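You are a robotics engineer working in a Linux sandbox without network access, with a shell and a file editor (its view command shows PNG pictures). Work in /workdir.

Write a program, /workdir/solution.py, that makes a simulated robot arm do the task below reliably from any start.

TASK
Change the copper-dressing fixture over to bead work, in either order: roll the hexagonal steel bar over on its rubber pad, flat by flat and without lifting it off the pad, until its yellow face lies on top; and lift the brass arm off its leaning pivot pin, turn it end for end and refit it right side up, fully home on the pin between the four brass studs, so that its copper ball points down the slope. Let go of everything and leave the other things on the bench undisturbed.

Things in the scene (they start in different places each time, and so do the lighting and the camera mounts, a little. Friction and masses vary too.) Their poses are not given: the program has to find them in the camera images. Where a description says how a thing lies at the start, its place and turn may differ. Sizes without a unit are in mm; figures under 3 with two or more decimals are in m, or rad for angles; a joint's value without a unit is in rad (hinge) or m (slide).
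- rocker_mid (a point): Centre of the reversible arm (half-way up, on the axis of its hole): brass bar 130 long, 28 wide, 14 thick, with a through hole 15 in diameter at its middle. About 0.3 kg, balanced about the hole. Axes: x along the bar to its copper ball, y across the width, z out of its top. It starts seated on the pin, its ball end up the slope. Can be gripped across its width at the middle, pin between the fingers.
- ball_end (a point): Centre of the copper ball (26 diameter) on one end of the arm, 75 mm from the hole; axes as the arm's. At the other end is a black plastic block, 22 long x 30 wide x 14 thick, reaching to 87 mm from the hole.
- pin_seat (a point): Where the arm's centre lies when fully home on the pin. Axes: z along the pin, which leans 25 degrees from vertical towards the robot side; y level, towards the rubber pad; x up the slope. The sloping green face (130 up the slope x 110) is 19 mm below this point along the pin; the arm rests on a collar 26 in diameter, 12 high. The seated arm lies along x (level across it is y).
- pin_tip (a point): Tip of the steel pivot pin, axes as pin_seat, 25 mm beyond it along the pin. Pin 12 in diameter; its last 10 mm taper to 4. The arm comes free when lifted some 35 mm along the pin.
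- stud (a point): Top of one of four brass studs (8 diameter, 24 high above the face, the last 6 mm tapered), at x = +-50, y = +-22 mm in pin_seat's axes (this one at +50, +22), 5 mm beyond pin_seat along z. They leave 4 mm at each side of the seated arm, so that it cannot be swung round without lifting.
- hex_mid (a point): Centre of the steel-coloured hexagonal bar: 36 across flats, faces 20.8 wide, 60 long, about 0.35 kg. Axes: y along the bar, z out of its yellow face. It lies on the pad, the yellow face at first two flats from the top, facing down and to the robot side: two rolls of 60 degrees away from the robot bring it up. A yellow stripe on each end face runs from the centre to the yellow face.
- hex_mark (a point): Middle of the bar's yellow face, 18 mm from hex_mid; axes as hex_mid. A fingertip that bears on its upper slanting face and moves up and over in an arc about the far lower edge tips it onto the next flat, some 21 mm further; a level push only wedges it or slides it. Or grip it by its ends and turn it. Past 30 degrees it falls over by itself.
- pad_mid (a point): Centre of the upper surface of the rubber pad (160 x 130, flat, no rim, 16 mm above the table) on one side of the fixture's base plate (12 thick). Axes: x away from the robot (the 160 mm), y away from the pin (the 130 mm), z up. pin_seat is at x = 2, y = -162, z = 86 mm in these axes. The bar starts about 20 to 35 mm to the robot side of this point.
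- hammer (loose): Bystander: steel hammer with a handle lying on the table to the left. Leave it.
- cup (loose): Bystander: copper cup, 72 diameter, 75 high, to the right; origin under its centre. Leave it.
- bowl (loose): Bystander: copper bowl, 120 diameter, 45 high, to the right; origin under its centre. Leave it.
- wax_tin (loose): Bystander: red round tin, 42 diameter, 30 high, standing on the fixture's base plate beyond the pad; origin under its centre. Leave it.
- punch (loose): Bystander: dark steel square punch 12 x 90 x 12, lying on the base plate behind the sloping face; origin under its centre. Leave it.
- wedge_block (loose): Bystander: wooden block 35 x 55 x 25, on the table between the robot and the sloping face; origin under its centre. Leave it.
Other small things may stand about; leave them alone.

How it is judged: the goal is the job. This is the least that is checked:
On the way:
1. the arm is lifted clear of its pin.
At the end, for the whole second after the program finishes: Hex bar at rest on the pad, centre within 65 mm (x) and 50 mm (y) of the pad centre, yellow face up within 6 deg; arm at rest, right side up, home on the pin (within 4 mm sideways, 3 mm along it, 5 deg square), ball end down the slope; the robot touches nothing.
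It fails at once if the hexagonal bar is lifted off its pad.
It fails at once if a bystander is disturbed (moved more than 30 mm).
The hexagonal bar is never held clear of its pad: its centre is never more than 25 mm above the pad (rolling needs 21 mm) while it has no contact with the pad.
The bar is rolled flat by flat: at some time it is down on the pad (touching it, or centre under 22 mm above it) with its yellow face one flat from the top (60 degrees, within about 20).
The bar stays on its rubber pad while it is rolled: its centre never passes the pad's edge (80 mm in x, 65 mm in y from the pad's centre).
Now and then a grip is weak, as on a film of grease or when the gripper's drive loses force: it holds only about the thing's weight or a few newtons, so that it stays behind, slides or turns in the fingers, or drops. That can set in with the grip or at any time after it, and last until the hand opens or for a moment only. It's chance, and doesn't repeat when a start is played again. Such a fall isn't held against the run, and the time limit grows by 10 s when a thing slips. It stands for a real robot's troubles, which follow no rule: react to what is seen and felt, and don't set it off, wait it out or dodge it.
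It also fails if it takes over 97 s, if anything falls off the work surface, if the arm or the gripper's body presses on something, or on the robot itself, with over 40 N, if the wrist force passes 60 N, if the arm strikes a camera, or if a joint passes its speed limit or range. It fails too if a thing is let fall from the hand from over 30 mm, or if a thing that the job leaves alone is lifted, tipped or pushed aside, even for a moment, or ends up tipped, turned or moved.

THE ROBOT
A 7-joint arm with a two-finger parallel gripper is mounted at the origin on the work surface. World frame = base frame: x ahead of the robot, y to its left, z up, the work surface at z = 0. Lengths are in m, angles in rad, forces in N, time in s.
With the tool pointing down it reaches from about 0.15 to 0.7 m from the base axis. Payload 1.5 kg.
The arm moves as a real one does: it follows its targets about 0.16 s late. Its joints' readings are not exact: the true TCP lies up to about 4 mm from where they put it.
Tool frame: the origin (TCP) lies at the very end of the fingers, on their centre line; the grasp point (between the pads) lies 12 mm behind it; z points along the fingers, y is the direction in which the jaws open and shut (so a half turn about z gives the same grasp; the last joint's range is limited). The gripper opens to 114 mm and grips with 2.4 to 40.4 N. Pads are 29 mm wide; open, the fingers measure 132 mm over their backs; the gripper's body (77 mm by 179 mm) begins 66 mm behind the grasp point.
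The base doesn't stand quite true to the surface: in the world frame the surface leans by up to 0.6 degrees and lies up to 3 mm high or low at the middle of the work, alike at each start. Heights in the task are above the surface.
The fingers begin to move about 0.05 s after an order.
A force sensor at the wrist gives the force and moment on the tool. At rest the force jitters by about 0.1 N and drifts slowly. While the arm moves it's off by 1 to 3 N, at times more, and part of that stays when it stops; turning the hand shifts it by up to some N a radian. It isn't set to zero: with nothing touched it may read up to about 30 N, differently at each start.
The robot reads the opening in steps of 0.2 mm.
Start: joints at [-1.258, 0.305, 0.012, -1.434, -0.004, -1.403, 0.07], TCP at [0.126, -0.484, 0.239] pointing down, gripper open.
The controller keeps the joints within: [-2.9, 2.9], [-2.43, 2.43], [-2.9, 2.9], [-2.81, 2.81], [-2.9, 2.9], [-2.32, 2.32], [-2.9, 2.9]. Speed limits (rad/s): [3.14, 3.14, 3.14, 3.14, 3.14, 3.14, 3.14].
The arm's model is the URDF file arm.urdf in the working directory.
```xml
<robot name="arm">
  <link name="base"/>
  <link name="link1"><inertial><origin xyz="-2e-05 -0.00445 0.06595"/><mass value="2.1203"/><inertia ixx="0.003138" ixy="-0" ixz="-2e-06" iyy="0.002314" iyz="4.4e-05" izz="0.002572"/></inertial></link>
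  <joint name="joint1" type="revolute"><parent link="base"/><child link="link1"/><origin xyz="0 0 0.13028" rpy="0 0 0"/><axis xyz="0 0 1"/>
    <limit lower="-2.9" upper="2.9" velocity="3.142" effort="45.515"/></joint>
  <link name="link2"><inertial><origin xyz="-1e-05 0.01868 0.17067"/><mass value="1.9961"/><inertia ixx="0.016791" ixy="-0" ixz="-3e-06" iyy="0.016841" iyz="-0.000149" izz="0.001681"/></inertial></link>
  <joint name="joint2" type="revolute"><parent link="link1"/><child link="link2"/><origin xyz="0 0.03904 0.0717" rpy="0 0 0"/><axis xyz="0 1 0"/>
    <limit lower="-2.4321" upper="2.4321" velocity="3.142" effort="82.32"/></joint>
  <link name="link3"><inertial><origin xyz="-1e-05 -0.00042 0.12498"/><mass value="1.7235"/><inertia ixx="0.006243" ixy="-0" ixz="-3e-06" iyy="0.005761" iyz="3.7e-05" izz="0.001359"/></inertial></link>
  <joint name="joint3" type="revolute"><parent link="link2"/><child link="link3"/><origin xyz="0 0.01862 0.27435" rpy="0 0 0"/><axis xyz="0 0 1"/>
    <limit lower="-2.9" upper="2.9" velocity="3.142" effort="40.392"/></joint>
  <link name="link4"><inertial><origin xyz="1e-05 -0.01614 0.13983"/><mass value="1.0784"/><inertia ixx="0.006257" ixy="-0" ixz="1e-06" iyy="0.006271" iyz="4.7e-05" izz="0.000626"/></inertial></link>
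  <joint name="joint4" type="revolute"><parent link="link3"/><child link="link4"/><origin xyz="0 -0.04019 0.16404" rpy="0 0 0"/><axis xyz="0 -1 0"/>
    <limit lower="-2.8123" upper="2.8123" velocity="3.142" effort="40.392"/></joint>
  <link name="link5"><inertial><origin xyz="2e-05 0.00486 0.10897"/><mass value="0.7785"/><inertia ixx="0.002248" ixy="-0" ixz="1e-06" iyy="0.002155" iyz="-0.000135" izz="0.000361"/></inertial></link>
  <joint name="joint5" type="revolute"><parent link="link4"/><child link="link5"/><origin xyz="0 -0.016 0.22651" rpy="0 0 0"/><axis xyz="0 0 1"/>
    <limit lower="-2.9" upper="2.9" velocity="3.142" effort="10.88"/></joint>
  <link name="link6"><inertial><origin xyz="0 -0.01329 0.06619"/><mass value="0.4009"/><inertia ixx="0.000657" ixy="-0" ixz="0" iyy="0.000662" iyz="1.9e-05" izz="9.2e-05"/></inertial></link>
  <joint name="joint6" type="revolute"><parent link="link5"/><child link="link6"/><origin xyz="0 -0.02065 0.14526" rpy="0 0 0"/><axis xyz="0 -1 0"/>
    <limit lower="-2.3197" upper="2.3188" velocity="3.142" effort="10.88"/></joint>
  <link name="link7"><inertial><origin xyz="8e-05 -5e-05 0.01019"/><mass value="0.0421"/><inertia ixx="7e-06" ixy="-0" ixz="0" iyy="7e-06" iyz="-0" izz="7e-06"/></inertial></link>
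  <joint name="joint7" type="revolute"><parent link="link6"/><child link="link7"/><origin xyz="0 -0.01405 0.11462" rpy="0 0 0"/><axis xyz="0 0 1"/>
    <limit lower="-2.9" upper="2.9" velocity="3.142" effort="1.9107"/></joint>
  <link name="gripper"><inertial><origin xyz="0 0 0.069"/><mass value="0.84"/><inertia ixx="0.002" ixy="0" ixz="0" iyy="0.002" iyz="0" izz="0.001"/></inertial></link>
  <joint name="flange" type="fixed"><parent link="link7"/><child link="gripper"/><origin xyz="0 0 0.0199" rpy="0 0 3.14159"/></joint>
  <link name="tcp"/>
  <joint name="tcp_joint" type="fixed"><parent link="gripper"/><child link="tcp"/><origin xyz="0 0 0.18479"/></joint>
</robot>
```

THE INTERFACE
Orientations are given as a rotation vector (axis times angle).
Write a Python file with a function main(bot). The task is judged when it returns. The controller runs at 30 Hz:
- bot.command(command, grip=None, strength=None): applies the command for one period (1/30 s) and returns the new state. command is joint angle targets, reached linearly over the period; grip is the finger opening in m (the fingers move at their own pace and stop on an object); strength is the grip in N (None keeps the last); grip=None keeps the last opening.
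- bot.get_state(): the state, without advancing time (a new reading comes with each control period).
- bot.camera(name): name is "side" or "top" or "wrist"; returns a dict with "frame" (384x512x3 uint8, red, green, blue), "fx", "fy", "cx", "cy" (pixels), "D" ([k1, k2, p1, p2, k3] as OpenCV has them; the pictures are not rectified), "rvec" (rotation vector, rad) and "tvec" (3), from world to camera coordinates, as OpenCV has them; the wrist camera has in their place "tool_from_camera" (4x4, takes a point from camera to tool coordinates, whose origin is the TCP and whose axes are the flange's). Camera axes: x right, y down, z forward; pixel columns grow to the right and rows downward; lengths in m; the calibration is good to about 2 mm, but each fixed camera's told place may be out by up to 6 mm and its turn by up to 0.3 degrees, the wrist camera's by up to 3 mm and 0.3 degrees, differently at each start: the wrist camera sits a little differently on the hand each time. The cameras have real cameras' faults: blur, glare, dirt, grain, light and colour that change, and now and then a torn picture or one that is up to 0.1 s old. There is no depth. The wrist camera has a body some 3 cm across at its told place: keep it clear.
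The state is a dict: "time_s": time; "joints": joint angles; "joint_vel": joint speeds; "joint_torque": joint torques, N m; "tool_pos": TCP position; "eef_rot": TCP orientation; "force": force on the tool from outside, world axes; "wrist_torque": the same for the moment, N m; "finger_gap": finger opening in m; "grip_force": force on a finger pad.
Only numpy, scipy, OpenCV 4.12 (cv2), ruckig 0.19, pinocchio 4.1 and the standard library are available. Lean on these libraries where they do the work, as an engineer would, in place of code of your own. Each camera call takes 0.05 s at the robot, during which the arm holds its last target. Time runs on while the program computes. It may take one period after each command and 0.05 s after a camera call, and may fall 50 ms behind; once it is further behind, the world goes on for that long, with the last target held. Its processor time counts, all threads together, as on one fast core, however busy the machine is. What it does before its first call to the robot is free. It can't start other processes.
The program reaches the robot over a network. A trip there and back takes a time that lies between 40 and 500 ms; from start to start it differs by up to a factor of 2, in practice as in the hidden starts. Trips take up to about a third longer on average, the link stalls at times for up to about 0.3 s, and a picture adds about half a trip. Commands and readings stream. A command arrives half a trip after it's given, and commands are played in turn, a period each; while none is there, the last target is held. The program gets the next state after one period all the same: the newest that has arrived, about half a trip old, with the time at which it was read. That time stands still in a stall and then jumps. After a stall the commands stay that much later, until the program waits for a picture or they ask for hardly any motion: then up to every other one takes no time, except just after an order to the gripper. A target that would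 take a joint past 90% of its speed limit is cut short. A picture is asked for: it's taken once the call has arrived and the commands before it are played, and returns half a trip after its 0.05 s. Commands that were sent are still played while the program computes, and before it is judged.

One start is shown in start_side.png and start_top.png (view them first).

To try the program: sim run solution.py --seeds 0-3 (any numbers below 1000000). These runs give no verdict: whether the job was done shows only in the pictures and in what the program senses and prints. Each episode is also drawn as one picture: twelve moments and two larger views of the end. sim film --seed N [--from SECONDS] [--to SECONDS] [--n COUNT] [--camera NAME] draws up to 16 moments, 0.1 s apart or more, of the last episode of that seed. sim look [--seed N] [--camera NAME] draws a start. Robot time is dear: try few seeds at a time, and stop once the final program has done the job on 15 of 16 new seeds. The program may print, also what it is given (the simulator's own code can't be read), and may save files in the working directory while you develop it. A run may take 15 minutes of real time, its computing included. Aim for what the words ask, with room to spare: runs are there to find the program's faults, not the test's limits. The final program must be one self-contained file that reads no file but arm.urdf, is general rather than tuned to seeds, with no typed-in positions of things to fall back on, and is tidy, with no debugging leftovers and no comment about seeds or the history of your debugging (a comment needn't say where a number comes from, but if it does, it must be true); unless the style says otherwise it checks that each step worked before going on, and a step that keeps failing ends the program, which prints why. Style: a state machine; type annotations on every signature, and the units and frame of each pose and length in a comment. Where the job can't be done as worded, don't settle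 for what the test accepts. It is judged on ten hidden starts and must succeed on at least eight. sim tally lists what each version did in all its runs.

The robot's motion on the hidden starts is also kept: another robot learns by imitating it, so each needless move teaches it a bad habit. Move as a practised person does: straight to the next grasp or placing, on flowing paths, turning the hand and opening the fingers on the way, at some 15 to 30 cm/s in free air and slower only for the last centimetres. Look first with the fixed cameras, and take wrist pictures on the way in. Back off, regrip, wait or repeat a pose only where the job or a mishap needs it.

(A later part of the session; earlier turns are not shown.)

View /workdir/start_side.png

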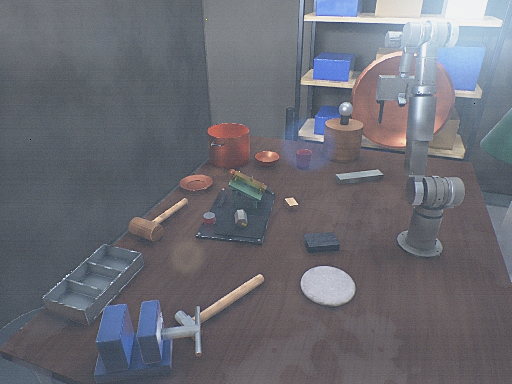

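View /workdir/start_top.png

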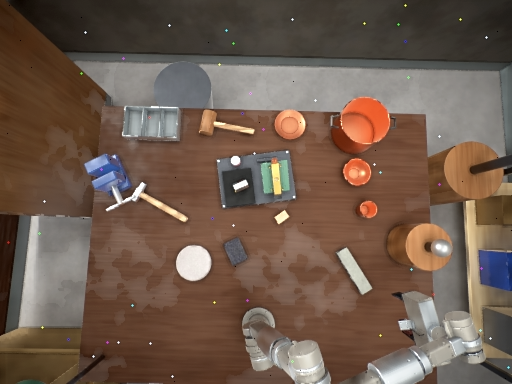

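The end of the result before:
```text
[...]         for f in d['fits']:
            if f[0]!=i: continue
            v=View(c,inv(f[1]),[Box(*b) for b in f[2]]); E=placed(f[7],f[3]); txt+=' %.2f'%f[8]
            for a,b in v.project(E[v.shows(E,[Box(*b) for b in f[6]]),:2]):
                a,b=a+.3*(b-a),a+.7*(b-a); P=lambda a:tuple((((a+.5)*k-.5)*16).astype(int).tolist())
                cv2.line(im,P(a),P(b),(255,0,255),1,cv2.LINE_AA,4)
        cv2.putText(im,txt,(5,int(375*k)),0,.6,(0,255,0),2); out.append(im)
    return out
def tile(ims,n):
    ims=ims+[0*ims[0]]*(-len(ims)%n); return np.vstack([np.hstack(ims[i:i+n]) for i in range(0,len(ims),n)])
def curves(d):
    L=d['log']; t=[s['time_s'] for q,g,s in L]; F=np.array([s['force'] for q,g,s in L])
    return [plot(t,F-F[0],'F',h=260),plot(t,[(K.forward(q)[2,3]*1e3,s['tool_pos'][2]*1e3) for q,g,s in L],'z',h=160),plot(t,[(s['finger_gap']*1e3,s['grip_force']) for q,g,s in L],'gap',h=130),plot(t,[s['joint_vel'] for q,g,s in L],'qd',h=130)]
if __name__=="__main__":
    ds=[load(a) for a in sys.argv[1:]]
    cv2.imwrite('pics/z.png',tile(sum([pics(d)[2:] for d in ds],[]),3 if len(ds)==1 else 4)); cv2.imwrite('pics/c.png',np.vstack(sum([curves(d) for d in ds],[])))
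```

```bash
cd /workdir && cat -n solution.py | sed -n 1090,1200p; cat /tmp/o | cut -c1-170 | head -150; cat dev/offline.py
```

```bash
cd /workdir && timeout 200 python dev/yel.py | cut -c1-220
```

```text
  1090	        return Step.LET_GO if self.lost_arm() else Step.SIGHT_ARM
  1091	
  1092	    def sight_arm(self) -> Step:
  1093	        """Measure the hole against the pin, and whether the arm has shifted in the fingers."""
  1094	        robot = self.robot
  1095	        view = self.look()
  1096	        if self.lost_arm():
  1097	            return Step.LET_GO
  1098	        expected = robot.tool @ self.held
  1099	        fit = fit_arm(view, [expected], (0.002, 0.0005, 0.0003, 0, 0.004, 0.008))
  1100	        print("  held", round(fit.quality, 2), show(inv(expected) @ fit.pose), show(inv(self.seat) @ fit.pose))
  1101	        if fit.quality < SURE_FIT:
  1102	            slipped = find_arm_in_hand(view, expected)
  1103	            print("  slipped", round(slipped.quality, 2), show(inv(expected) @ slipped.pose), show(inv(self.seat) @ slipped.pose))
  1104	            if slipped.quality > fit.quality + 0.08:
  1105	                fit = slipped
  1106	                self.height += self.seat[:3, 2] @ (fit.pose - expected)[:3, 3]
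  1107	        if fit.quality < GOOD_FIT:
  1108	            return Step.SIGHT_ARM
  1109	        self.held = inv(robot.tool) @ fit.pose
  1110	        self.arm = inv(self.seat) @ robot.target @ self.held
  1111	        seen = (inv(self.seat) @ fit.pose)[:3, 3]  # m, the arm's centre in seat
  1112	        error = inv(REVERSED) @ self.arm
  1113	        pulled = norm((robot.tool - robot.target)[:3, 3]) > 0.007
  1114	        if norm(error[:2, 3]) < 0.008 and norm(pin.log3(error[:3, :3])) < 0.1 and not pulled:
  1115	            return Step.SEAT_ARM
  1116	        if norm(seen[:2]) < 0.006 and seen[2] < FREE_HEIGHT:  # it has slid onto the pin: set it down, grip afresh
  1117	            self.lower(curve(robot.target, pose(-max(seen[2] - 0.012, 0.001) * self.seat[:3, 2]) @ robot.target))
  1118	            self.arm = about_z(heading(self.arm))
  1119	            return Step.LET_GO
  1120	        left = -heading(error)  # rad still to turn
  1121	        self.turn = left if abs(left) < 0.5 or left * self.turn > 0 else left + np.copysign(2 * np.pi, self.turn)
  1122	        return Step.TURN_ARM
  1123	
  1124	    def seat_arm(self) -> Step:
  1125	        """Lower the arm along the pin until the collar bears it."""
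  1126	        robot = self.robot
  1127	        start, top, axis = self.arm, robot.target, self.seat[:3, 2]
  1128	        above = pose((0, 0, start[2, 3])) @ REVERSED
  1129	        aligned = np.clip(1 - FREE_HEIGHT / self.height, 0.1, 0.4)  # share of the way down to the pin's tip
  1130	
  1131	        def path(s: float) -> Array:
  1132	            arm = pose((0, 0, -s * (self.height + 0.0005))) @ blend(start, above, ease(s, 0, aligned))
  1133	            return self.seat @ arm @ inv(self.held)
  1134	
  1135	        self.lower(path)
  1136	        left = self.height - axis @ (top - robot.tool)[:3, 3]  # m above the seat
  1137	        print("  left", round(left * 1e3, 1), robot.force.round(1))
  1138	        if left > 0.022 and not self.lost_arm():  # it has landed on the pin's tip
  1139	            robot.follow(curve(robot.target, top), NEAR_SPEED)
  1140	            return Step.SIGHT_ARM
  1141	        self.arm = REVERSED
  1142	        return Step.LET_GO
  1143	
  1144	    def let_go(self) -> Step:
  1145	        """Open, and draw back to where the whole arm can be seen."""
  1146	        robot = self.robot
  1147	        robot.release(ARM_OPENING)
  1148	        if self.loose:
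  1149	            tool = robot.target @ pose((0, 0, -STANDOFF))
  1150	        else:
  1151	            rise = STANDOFF - ARM_DEPTH - apply(inv(self.seat), robot.target[:3, 3])[2]
  1152	            tool = pose(max(rise, 0.005) * self.seat[:3, 2]) @ robot.target
  1153	        robot.follow(curve(robot.target, tool), FREE_SPEED)
  1154	        return Step.INSPECT_ARM
  1155	
  1156	
  1157	def show(frame: Array) -> str:
  1158	    return f"{(frame[:3, 3] * 1e3).round(1)} {np.degrees(pin.log3(frame[:3, :3])).round(1)}"
  1159	
  1160	
  1161	def main(bot: Any) -> None:
  1162	    cv2.setNumThreads(1)
  1163	    kinematics = Kinematics()
  1164	    try:
  1165	        Job(Robot(bot, kinematics)).run()
  1166	    except Failure as failure:
  1167	        print(f"Stopped: {failure}.")
  1168	    else:
  1169	        print("Done: the yellow face is up and the arm is home with its ball down the slope.")
seed 8: ran (28.36 s, 0.22 s of it while the program computed)
  peaks (forces smoothed over 0.04 s; joint_speed as a share of its limit): {'wrist_N': 25.91, 'joint_speed': 0.64}
  printed:
      0.0 s  SURVEY
      top 0.84 0.92 0.96 [464.3 139.5  16. ] [0.  0.  6.5] [-6.  0. 18.] [ 0.  0. -0.] [-0.6  0.2  0.2] [-0.   0.   0.1]
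      0.5 s  APPROACH_BAR
      4.1 s  INSPECT_BAR
      fixture 0.67 [-1.4  0.7 -0.7] [-0.2  0.2  0.3]
      bar 0.8 [-3.6 -1.2 17.9] [0.  0.  0.2] [ 2.4 -1.2 -0.1] [0.  0.  0.2]
      4.8 s  ROLL_BAR
      roll -30 [0. 0. 0.] [ 0.  0. -0.] 1
     11.4 s  INSPECT_BAR
      fixture 0.75 [ 0.6  1.2 -1.4] [-0.2 -0.2  0. ]
      bar 0.66 [16.3 -1.6 17.9] [-0.  -0.   0.1] [-2.7 -0.8 -0.1] [-0.   0.   0.2]
      yellow 0 0.0 0.0 [255. 255. 255.]
      yellow 1 0.22 1.0 [159. 142.  97.]
     12.0 s  ROLL_BAR
      roll -30 [0. 0. 0.] [-0. -0.  0.] 1
     15.7 s  INSPECT_BAR
      fixture 0.46 [-0.7  0.2  1.4] [ 0.1 -0.2 -0. ]
      bar 0.57 [38.2 -1.6 17.7] [ 0.   0.  -1.1] [ 1.1  0.1 -0.3] [ 0.  0. -1.]
      yellow -1 -0.03 1.0 [160. 159. 168.]
      yellow 0 0.16 0.88 [255. 255. 210.]
     16.1 s  APPROACH_ARM
     18.2 s  INSPECT_ARM
      fixture 0.8 [-0.1 -0.  -0.3] [-0.5  0.5  0.2]
      arm 0.86 [-1.6 -0.2  0.2] [ 0.1 -0.1 -0.1]
     19.0 s  GRIP_ARM
     20.5 s  TURN_ARM
     22.9 s  SIGHT_ARM
      fixture 0.71 [ 3.3  1.4 -0.1] [ 0.5  0.5 -0.1]
      held 0.62 [ 1.4 -0.1  0. ] [-0.  -0.  -0.1] [-5.9 -1.  40.3] [ -0.6   0.8 179.9]
     23.3 s  SEAT_ARM
      left 0.3 [-10.3  -0.3   8.1]
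     25.3 s  LET_GO
     26.4 s  INSPECT_ARM
      fixture 0.76 [-4.1 -0.2  1.6] [-0.1 -0.1 -0.3]
      arm 0.73 [-0.5  0.3 -0. ] [-4.000e-01 -1.000e-01 -1.797e+02]
      bar 0.67 [39.1 -2.2 17.7] [-0.   0.  -0.5] [ 1.  -0.5 -0. ] [ 0.  -0.   0.6]
      yellow 0 0.24 1.0 [255. 255. 188.]
      yellow 1 -0.02 1.0 [181. 181. 184.]
    Done: the yellow face is up and the arm is home with its ball down the slope.
    data/r_226509009.pkl
seed 9: ran (30.95 s, 0.29 s of it while the program computed)
  peaks (forces smoothed over 0.04 s; joint_speed as a share of its limit): {'wrist_N': 8.92, 'joint_speed': 0.64}
  printed:
      0.0 s  SURVEY
      top 0.67 0.91 0.93 [563.8  95.2  16. ] [0.  0.  7.8] [ 40. -10.  18.] [  0.  -0. -18.] [ 1.4 -0.4  0.1] [0.  0.1 0. ]
      0.6 s  APPROACH_BAR
      4.3 s  INSPECT_BAR
      fixture 0.57 [-7.  -4.1  3.4] [-1.1  0.2 -0.9]
      bar 0.69 [33.9 -9.6 17.7] [  0.    0.  -19.5] [-6.  -1.5 -0.3] [ 0.   0.  -1.5]
      4.9 s  ROLL_BAR
      roll -30 [-50.1  -2.1   0.2] [-0.   0.  14.6] 1
     13.0 s  INSPECT_BAR
      fixture 0.59 [ 0.1  0.3 -0.6] [-0.  -0.1  0. ]
      bar 0.56 [ 7.1  2.2 17.9] [-0.  -0.  -5.3] [-1.6 -0.6 -0.1] [-0.  -0.  -0.2]
      yellow 0 -0.07 0.0 [237. 248. 252.]
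      yellow 1 0.01 1.0 [154. 156. 152.]
     13.7 s  APPROACH_ARM
     15.3 s  INSPECT_ARM
      fixture 0.75 [-0.8 -0.2 -0.2] [-0.5  0.3 -0. ]
      arm 0.81 [-1.9 -0.4 -0.1] [ 0.1 -0.2  0. ]
     16.0 s  GRIP_ARM
     17.6 s  TURN_ARM
     18.5 s  LET_GO
     19.4 s  INSPECT_ARM
      fixture 0.74 [-0.2 -0.   1.2] [-0.1  0.1  0.1]
      arm 0.77 [-2.  -1.3  0.3] [ 1.   0.  -0.1]
     19.9 s  APPROACH_ARM
     20.9 s  INSPECT_ARM
      fixture 0.75 [ 0.4  0.3 -1.1] [-0.1 -0.1 -0. ]
      arm 0.78 [-1.4 -1.4 -0.2] [ 0.1 -0.1  0.1]
     21.5 s  GRIP_ARM
     23.1 s  TURN_ARM
     25.4 s  SIGHT_ARM
      fixture 0.59 [ 1.5  1.2 -0.8] [-0.3 -0.4 -0. ]
      held 0.69 [-0.4 -0.3  0.3] [-0.  -0.2 -0.1] [-2.2 -1.  40.7] [  1.1  -0.5 179.9]
     26.0 s  SEAT_ARM
      left 0.1 [-3.   0.1  4.8]
     27.9 s  LET_GO
     29.1 s  INSPECT_ARM
      fixture 0.56 [-2.4  0.1 -0.7] [-0.2 -0.3 -0. ]
      arm 0.77 [-1.4 -0.6  1.3] [-1.000e-01 -1.000e-01 -1.787e+02]
      bar 0.68 [ 6.5  5.8 18.1] [-0.  -0.  -5.8] [-0.9  3.5  0.2] [ 0.   0.  -0.5]
      yellow 0 0.0 0.0 [255. 255. 255.]
      yellow 1 0.06 1.0 [196. 188. 173.]
    Done: the yellow face is up and the arm is home with its ball down the slope.
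    data/r_226524367.pkl
seed 10: ran (28.52 s, 0.15 s of it while the program computed)
  peaks (forces smoothed over 0.04 s; joint_speed as a share of its limit): {'wrist_N': 15.67, 'joint_speed': 0.64}
  printed:
      0.0 s  SURVEY
      top 0.86 0.92 0.92 [545.   44.5  16. ] [ 0.  -0.  -8.5] [-18. -10.  18.] [ 0.  0. 15.] [-1.4  0.9  1.9] [-0. -0. -0.]
      0.6 s  APPROACH_BAR
      3.8 s  INSPECT_BAR
      fixture 0.68 [-0.8 -6.9 -1.4] [0.1 0.1 0.6]
      bar 0.8 [-15.8  -8.5  18. ] [ 0.  -0.  10.9] [ 2.6  0.9 -0. ] [ 0.  -0.  -4.1]
      4.6 s  ROLL_BAR
      roll -30 [ 0. -0.  0.] [ 0. -0. -0.] 1
     11.1 s  INSPECT_BAR
      fixture 0.62 [1.4 0.1 0.6] [0.  0.1 0.2]
      bar 0.73 [ 4.7 -4.7 17.7] [ 0.  -0.  10.7] [-1.9 -0.2 -0.3] [ 0. -0.  0.]
      yellow 0 0.0 0.0 [255. 255. 255.]
      yellow 1 0.51 1.0 [170. 152.  47.]
     11.9 s  ROLL_BAR
      roll -30 [0. 0. 0.] [ 0. -0.  0.] 1
     15.6 s  INSPECT_BAR
      fixture 0.6 [-0.8  0.5 -1.2] [-0.3 -0.4 -0.1]
      bar 0.52 [23.8 -0.6 18.5] [-0.   0.   9.5] [-2.9  0.4  0.5] [-0. -0. -1.]
      yellow -1 -0.02 1.0 [136. 131. 132.]
      yellow 0 0.19 1.0 [255. 255. 201.]
     16.1 s  APPROACH_ARM
     18.2 s  INSPECT_ARM
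      fixture 0.79 [-1.2  0.8  0.9] [-0.4  0.3  0. ]
      arm 0.87 [-1.6 -0.5  0.5] [ 0.1 -0.1  0. ]
     18.9 s  GRIP_ARM
     20.4 s  TURN_ARM
     22.8 s  SIGHT_ARM
      fixture 0.7 [-1.1  0.5  0.6] [-0.1 -0.   0.2]
      held 0.64 [0.7 0.1 0.2] [ 0.  -0.1 -0. ] [ 0.1 -0.6 40.1] [  0.3  -0.3 179.7]
     23.4 s  SEAT_ARM
      left 0.6 [-3.3  1.   8.1]
     25.3 s  LET_GO
     26.5 s  INSPECT_ARM
      fixture 0.69 [-0.5  0.   0.8] [-0.  -0.3  0. ]
      arm 0.72 [0.3 0.4 0. ] [ 0.000e+00 -1.000e-01 -1.795e+02]
      bar 0.59 [27.8 -0.5 18.5] [-0.   0.   9.5] [ 3.9 -0.6  0. ] [-0.  0.  0.]
      yellow 0 0.37 1.0 [255. 255. 154.]
      yellow 1 -0.03 1.0 [137. 135. 138.]
    Done: the yellow face is up and the arm is home with its ball down the slope.
    data/r_226515410.pkl
seed 11: ran (30.01 s, 0.15 s of it while the program computed)
  peaks (forces smoothed over 0.04 s; joint_speed as a share of its limit): {'wrist_N': 23.97, 'joint_speed': 0.65}
  printed:
      0.0 s  SURVEY
      top 0.86 0.92 0.94 [548.9 195.   16. ] [ 0.  -0.  -9.7] [-38. -20.  18.] [ 0.  0. 15.] [1.2 1.5 1.8] [-0.   0.1  0.1]
      0.7 s  APPROACH_BAR
      4.6 s  INSPECT_BAR
      fixture 0.77 [ 5.5 -2.4 -5.5] [-0.3  0.  -0.7]
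      bar 0.68 [-39.4 -18.1  18.2] [-0.  -0.  16.3] [-0.9  2.2  0.2] [-0.  -0.   1.3]
      5.3 s  ROLL_BAR
      roll -30 [-0.  0.  0.] [0. 0. 0.] 1
     12.0 s  INSPECT_BAR
      fixture 0.68 [1.  0.3 0.5] [ 0.1 -0.1  0.3]
      bar 0.93 [-19.  -12.3  17.9] [ 0.   0.  16.1] [-1.5 -0.3 -0.1] [-0.   0.   0.4]
      yellow -1 -0.0 1.0 [139. 135. 133.]
      yellow 0 0.0 0.0 [255. 255. 255.]
      yellow 1 0.43 1.0 [185. 162.  60.]
     12.8 s  ROLL_BAR
import sys; sys.path.insert(0,'.')
from solution import *
np.set_printoptions(suppress=True,linewidth=200)
import time, io, contextlib
K=Kinematics()
class Fake:
    def __init__(s): s.q=np.array([-1.258,0.305,0.012,-1.434,-0.004,-1.403,0.07]); s.g=.114; s.log=[]; s.t=0; s.w=.06
    def get_state(s): return dict(joints=s.q,finger_gap=s.g,force=np.array([0,0,0.]),grip_force=40.*(abs(s.g-s.w)<1e-6),time_s=s.t)
    def command(s,q,grip,strength): s.q=q.copy(); s.g=max(grip,s.w if grip<s.w and grip>s.w-.013 else 0); s.t+=1/30; s.log.append((q.copy(),s.g)); return s.get_state()
rng=np.random.default_rng(int(sys.argv[2])); Press.GAIN=0; out=[]
for i in range(int(sys.argv[1])):
    b=Fake(); j=Job(Robot(b,K)); x,y,a=rng.uniform(.46,.66),rng.uniform(-.2,.08),rng.uniform(-.26,.2)
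    j.pad=pose((x,y,.016),(0,0,a))@pose((0,.162,0)); bx,by,ba=rng.uniform(-.055,.03),rng.uniform(-.027,.027),rng.uniform(-.55,.55); j.bar=pose((bx,by,.018),(0,0,ba))
    info=[]
    try:
      with contextlib.redirect_stdout(io.StringIO()):
        j.approach_bar()
        while j.flats:
            if len(info)>3: raise Failure("loop")
            r=plan_roll(K,j.pad,j.bar,j.flats); info.append((round(np.degrees(r.tilt)),round(1e3*norm((r.start-j.bar)[:3,3])),r.flats)); j.robot.hold(lambda:False,.04); j.roll_bar()
        b.w=.028; j.approach_arm(); n=len(b.log)-12; j.grip_arm(); j.robot.hold(lambda:False,.04); j.turn_arm()
    except Failure as e: print('FAIL',e,np.round([x,y,a,bx,by,ba],3),info); continue
    Q=np.array([l[0] for l in b.log]); cl=[clearance(inv(j.pad)@K.forward(q),g) for q,g in b.log[:n:2]]
    out.append((min(cl),np.abs(np.diff(Q,axis=0)).max()*30,np.abs(np.diff(Q,2,axis=0)).max()*900,b.t,np.abs(Q[:,2]).max(),np.abs(Q[:,4]).max(),np.abs(Q[:,6]).max(),-Q[:,3].max(),len(info),info[0][1]>0,np.abs(np.diff(Q,axis=0)).sum()))
    if min(cl)<.005 or out[-1][2]>25 or out[-1][4]>1.4 or out[-1][5]>1.5: print(np.round([x,y,a,bx,by,ba],2),info,np.round(out[-1],3),np.argmin(cl)/15,np.abs(np.diff(Q,2,axis=0)).max(1).argmax()/30)
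print(np.round(np.percentile(np.array(out,float),[0,50,90,100],axis=0),3),np.mean(out,0))
```

```text
data/r_224982801.pkl
   3 B 0:raw 0.00 y   9 rel 0.09 c[254 254 254] b[189 196 208] | 1:raw 0.14 y  35 rel 0.24 c[254 254 216] b[136 147 153]
   4 B 0:raw 0.00 y   6 rel 0.07 c[254 254 254] b[198 208 219] | 1:raw -0.02 y   4 rel 0.04 c[210 205 208] b[127 138 151]
   5 B 0:raw 0.00 y   2 rel 0.01 c[254 254 254] b[165 171 176] | 1:raw 0.00 y   0 rel 0.00 c[167 158 155] b[85 91 94]
   6 B 0:raw 0.00 y   1 rel 0.01 c[254 254 254] b[168 173 177] | 1:raw -0.01 y   3 rel 0.03 c[185 173 172] b[92 93 97]
   7 B 0:raw 0.00 y  -0 rel -0.00 c[254 254 254] b[165 171 173] | 1:raw -0.01 y   2 rel 0.02 c[182 167 162] b[78 87 96]
   8 B 0:raw 0.00 y  -3 rel -0.02 c[254 254 254] b[165 174 176] | 1:raw -0.01 y   4 rel 0.04 c[166 157 154] b[ 93  98 103]
   9 B 0:raw 0.00 y   2 rel 0.02 c[254 254 254] b[187 199 207] | 1:raw 0.20 y  57 rel 0.42 c[254 254 199] b[149 159 166]
data/r_225879063.pkl
   3 B 0:raw 0.00 y  -3 rel -0.03 c[254 254 254] b[180 190 192] | 1:raw 0.15 y  46 rel 0.34 c[254 254 212] b[148 158 165]
   4 B -1:raw -0.03 y  -7 rel -0.05 c[175 161 162] b[65 70 72] | 0:raw 0.03 y   2 rel 0.02 c[254 254 247] b[142 146 143]
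   5   0:raw 0.06 y  13 rel 0.08 c[254 254 239] b[121 120 118] | 1:raw -0.01 y  -6 rel -0.08 c[158 149 148] b[119 122 120]
   6   0:raw 0.12 y  15 rel 0.08 c[254 254 221] b[97 73 86] | 1:raw -0.01 y   1 rel 0.00 c[213 211 211] b[96 96 96]
   7 B 0:raw 0.08 y -37 rel -0.22 c[254 254 232] b[115  70  77] | 1:raw -0.01 y  -2 rel -0.01 c[229 228 226] b[96 97 96]
data/r_225875889.pkl
   3 B 0:raw -0.06 y -21 rel -0.11 c[242 251 253] b[83 78 72] | 1:raw -0.02 y  -4 rel -0.07 c[45 41 41] b[8 6 1]
   4 B 0:raw -0.01 y -16 rel -0.09 c[252 254 254] b[94 90 81] | 1:raw 0.48 y  64 rel 0.46 c[112 103  34] b[0 1 1]
   5 B -1:raw 0.00 y   5 rel 0.02 c[254 254 254] b[71 75 82] | 0:raw 0.33 y  63 rel 0.33 c[254 254 162] b[92 71 76]
   6   -1:raw -0.08 y -21 rel -0.21 c[141 126 131] b[67 46 48] | 0:raw 0.49 y 106 rel 0.48 c[254 254 119] b[64 45 47] | 1:raw -0.21 y -10 rel -0.15 c[63 32 33] b[30 12 11]
   7   0:raw 0.44 y  84 rel 0.42 c[254 251 129] b[86 62 55] | 1:raw -0.07 y  -0 rel -0.00 c[68 45 41] b[10  6  7]
   8 B 0:raw 0.43 y  74 rel 0.38 c[254 252 132] b[92 66 57] | 1:raw -0.04 y   0 rel 0.00 c[69 47 41] b[16  8  8]
data/r_225867162.pkl
   3 B 0:raw -0.08 y   4 rel 0.04 c[231 241 248] b[158 176 190] | 1:raw 0.07 y  19 rel 0.18 c[203 199 185] b[127 138 147]
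   4 B -1:raw -0.01 y  -0 rel -0.01 c[126 117 115] b[71 78 83] | 0:raw 0.31 y  85 rel 0.41 c[254 228 131] b[78 85 88]
   5   0:raw 0.26 y  52 rel 0.32 c[172 149  87] b[40 45 48] | 1:raw -0.02 y  -1 rel -0.01 c[69 64 63] b[38 43 47]
   6   0:raw 0.28 y  54 rel 0.33 c[178 154  86] b[46 51 54] | 1:raw 0.01 y   2 rel 0.02 c[102  98  96] b[39 45 49]
   7 B 0:raw 0.28 y  57 rel 0.35 c[182 157  88] b[47 52 55] | 1:raw 0.01 y   1 rel 0.01 c[109 103 100] b[40 46 51]
data/r_225864586.pkl
   3 B 0:raw -0.04 y -12 rel -0.05 c[249 239 245] b[52 53 52] | 1:raw 0.35 y  86 rel 0.36 c[233 188  78] b[22 23 23]
   4 B -1:raw -0.03 y  -4 rel -0.02 c[160 134 126] b[45 49 51] | 0:raw 0.34 y 104 rel 0.49 c[254 238 135] b[74 78 77]
   5   0:raw 0.32 y  91 rel 0.41 c[254 227 125] b[65 67 71] | 1:raw -0.04 y  -6 rel -0.07 c[86 73 71] b[31 31 31]
   6   0:raw 0.46 y 131 rel 0.58 c[254 249 119] b[59 55 57] | 1:raw -0.02 y  -4 rel -0.03 c[134 118 112] b[19 18 19]
   7 B 0:raw 0.44 y 129 rel 0.58 c[254 242 116] b[63 59 61] | 1:raw -0.02 y  -2 rel -0.01 c[134 121 117] b[5 7 7]
data/r_226509009.pkl
   3 B 0:raw 0.00 y -20 rel -0.12 c[254 254 254] b[92 96 97] | 1:raw 0.22 y  38 rel 0.36 c[158 141  97] b[85 89 90]
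   4 B -1:raw -0.04 y  -6 rel -0.06 c[159 158 166] b[70 76 78] | 0:raw 0.17 y  44 rel 0.32 c[254 254 208] b[146 149 150]
   5   0:raw 0.11 y  24 rel 0.15 c[254 254 225] b[121 126 127] | 1:raw -0.03 y  -4 rel -0.06 c[148 150 153] b[117 121 123]
   6   0:raw 0.26 y  72 rel 0.39 c[254 254 183] b[ 99 105 106] | 1:raw -0.03 y  -3 rel -0.02 c[187 188 192] b[77 84 88]
   7 B 0:raw 0.24 y  68 rel 0.37 c[254 254 187] b[104 110 113] | 1:raw -0.02 y  -3 rel -0.02 c[179 180 183] b[83 89 93]
data/r_226524367.pkl
   3 B 0:raw -0.07 y  -0 rel -0.00 c[238 248 252] b[126 136 144] | 1:raw 0.01 y  10 rel 0.12 c[152 155 150] b[109 119 130]
   4   -1:raw -0.10 y   1 rel 0.03 c[117 123 127] b[104 113 119] | 0:raw 0.00 y   1 rel 0.00 c[254 254 254] b[104 113 119] | 1:raw 0.20 y  38 rel 0.30 c[146 124  78] b[50 57 62]
   5   
   6   -1:raw -0.11 y   1 rel 0.02 c[119 125 131] b[115 123 131] | 0:raw 0.00 y   4 rel 0.02 c[254 254 254] b[115 123 131] | 1:raw 0.21 y  38 rel 0.31 c[145 123  78] b[51 56 63]
   7   0:raw 0.00 y   4 rel 0.03 c[254 254 254] b[163 174 183] | 1:raw 0.06 y  13 rel 0.13 c[209 202 187] b[146 160 171]
   8 B 0:raw 0.00 y   0 rel 0.00 c[254 254 254] b[170 185 192] | 1:raw 0.06 y  16 rel 0.17 c[195 189 172] b[129 141 150]
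data/r_226515410.pkl
   3 B 0:raw 0.00 y -17 rel -0.08 c[254 254 254] b[67 57 56] | 1:raw 0.51 y  93 rel 0.61 c[167 150  45] b[43 44 42]
   4 B -1:raw -0.02 y -41 rel -0.40 c[135 128 129] b[63 32 23] | 0:raw 0.20 y  47 rel 0.30 c[254 254 201] b[127 126 122]
   5   0:raw 0.34 y  91 rel 0.39 c[254 254 160] b[49 48 47] | 1:raw -0.04 y  -5 rel -0.09 c[79 73 75] b[56 55 53]
   6   0:raw 0.40 y 105 rel 0.46 c[254 254 145] b[58 56 56] | 1:raw -0.03 y  -3 rel -0.03 c[121 119 122] b[37 36 36]
   7 B 0:raw 0.37 y  97 rel 0.43 c[254 254 154] b[60 59 57] | 1:raw -0.03 y  -4 rel -0.03 c[137 134 138] b[3 3 2]
data/r_226511813.pkl
   3 B -1:raw 0.00 y   1 rel 0.01 c[141 134 131] b[65 66 61] | 0:raw 0.00 y -18 rel -0.08 c[254 254 254] b[65 58 50] | 1:raw 0.43 y  87 rel 0.42 c[184 162  60] b[2 1 3]
   4 B -1:raw 0.00 y  11 rel 0.06 c[243 227 220] b[83 55 54] | 0:raw 0.17 y -67 rel -2.02 c[254 254 208] b[251 198 167]
   5   0:raw 0.42 y 105 rel 0.41 c[254 254 138] b[29 26 23] | 1:raw 0.03 y  12 rel 0.08 c[130 115 102] b[5 4 5]
   6   0:raw 0.42 y 107 rel 0.45 c[254 254 139] b[47 54 48] | 1:raw 0.02 y   5 rel 0.02 c[192 181 175] b[3 5 7]
   7 B 0:raw 0.42 y 113 rel 0.48 c[254 254 138] b[49 44 50] | 1:raw 0.02 y   7 rel 0.03 c[190 181 173] b[2 5 7]
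data/r_226555423.pkl
   3 B 0:raw 0.00 y -16 rel -0.07 c[254 254 254] b[62 43 41] | 1:raw 0.39 y  53 rel 0.37 c[119 102  39] b[5 8 9]
   4 B -1:raw 0.02 y -11 rel -0.07 c[177 181 171] b[53 54 52] | 0:raw 0.49 y  93 rel 0.76 c[172 157  54] b[82 81 78]
   5   -1:raw -0.02 y  32 rel 0.16 c[214 219 182] b[50 49 49] | 0:raw 0.47 y 133 rel 0.57 c[254 248 118] b[48 49 48] | 1:raw 0.05 y   3 rel 0.07 c[34 32 28] b[11 12 12]
   6   0:raw 0.06 y   8 rel 0.06 c[254 254 238] b[163 162 145] | 1:raw 0.09 y   7 rel 0.10 c[58 49 38] b[11 12 11]
   7 B 0:raw 0.00 y  -5 rel -0.02 c[254 254 254] b[61 60 56] | 1:raw 0.08 y   7 rel 0.07 c[85 76 62] b[15 17 17]
data/r_226558485.pkl
   3 B 0:raw 0.00 y  -7 rel -0.04 c[254 254 254] b[102 101  95] | 1:raw 0.41 y  71 rel 0.38 c[157 127  41] b[0 0 0]
   4 B -1:raw 0.06 y   7 rel 0.08 c[99 96 86] b[35 30 28] | 0:raw 0.40 y  92 rel 0.57 c[210 182  75] b[79 77 75]
   5   0:raw 0.09 y  13 rel 0.06 c[254 254 229] b[72 66 65] | 1:raw 0.01 y   1 rel 0.01 c[79 62 55] b[2 0 0]
   6   0:raw 0.26 y  62 rel 0.32 c[254 254 184] b[89 84 82] | 1:raw 0.05 y   7 rel 0.05 c[113 110 102] b[0 0 0]
   7 B 0:raw 0.25 y  63 rel 0.33 c[254 254 185] b[92 86 83] | 1:raw 0.05 y   6 rel 0.04 c[118 114 106] b[0 0 0]
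data/r_226560922.pkl
   3 B 0:raw 0.00 y  -9 rel -0.04 c[254 254 254] b[73 68 67] | 1:raw 0.27 y  32 rel 0.24 c[116  88  37] b[11 18 16]
   4 B -1:raw -0.03 y  -9 rel -0.07 c[177 176 181] b[69 69 70] | 0:raw 0.35 y  75 rel 0.54 c[192 160  70] b[80 78 79]
   5   0:raw 0.26 y  68 rel 0.43 c[254 254 184] b[127 126 125] | 1:raw -0.04 y   0 rel 0.01 c[78 75 77] b[44 40 47]
   6   0:raw 0.02 y -10 rel -0.14 c[254 254 245] b[212 207 192] | 1:raw -0.03 y  -2 rel -0.02 c[119 119 122] b[52 58 61]
   7 B 0:raw 0.14 y   7 rel 0.05 c[254 254 216] b[153 154 160] | 1:raw -0.03 y  -0 rel -0.00 c[120 119 120] b[49 53 57]
data/r_226578914.pkl
   3 B 0:raw 0.00 y   3 rel 0.02 c[254 254 254] b[121 122 126] | 1:raw 0.36 y  76 rel 0.38 c[169 165  88] b[0 0 0]
   4 B -1:raw -0.08 y  -6 rel -0.06 c[112 115 122] b[47 52 58] | 0:raw 0.46 y 113 rel 0.67 c[212 211 102] b[77 84 93]
   5   0:raw 0.00 y   4 rel 0.03 c[254 254 254] b[172 168 172] | 1:raw 0.01 y  -5 rel -0.06 c[118  88  71] b[62 42 28]
   6   0:raw 0.02 y  16 rel 0.17 c[254 254 248] b[192 185 198] | 1:raw -0.03 y  -2 rel -0.01 c[135 111 106] b[24 12  7]
   7   0:raw 0.05 y  17 rel 0.16 c[254 254 241] b[173 165 174] | 1:raw -0.04 y  -4 rel -0.03 c[132 114 110] b[28 13  9]
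   8   0:raw 0.03 y  14 rel 0.14 c[254 254 245] b[187 178 191] | 1:raw -0.04 y  -6 rel -0.04 c[133 109 102] b[31 23 23]
   9 B 0:raw 0.02 y  14 rel 0.14 c[254 254 248] b[186 177 190] | 1:raw -0.02 y  -1 rel -0.01 c[137 112 105] b[33 17 12]
```

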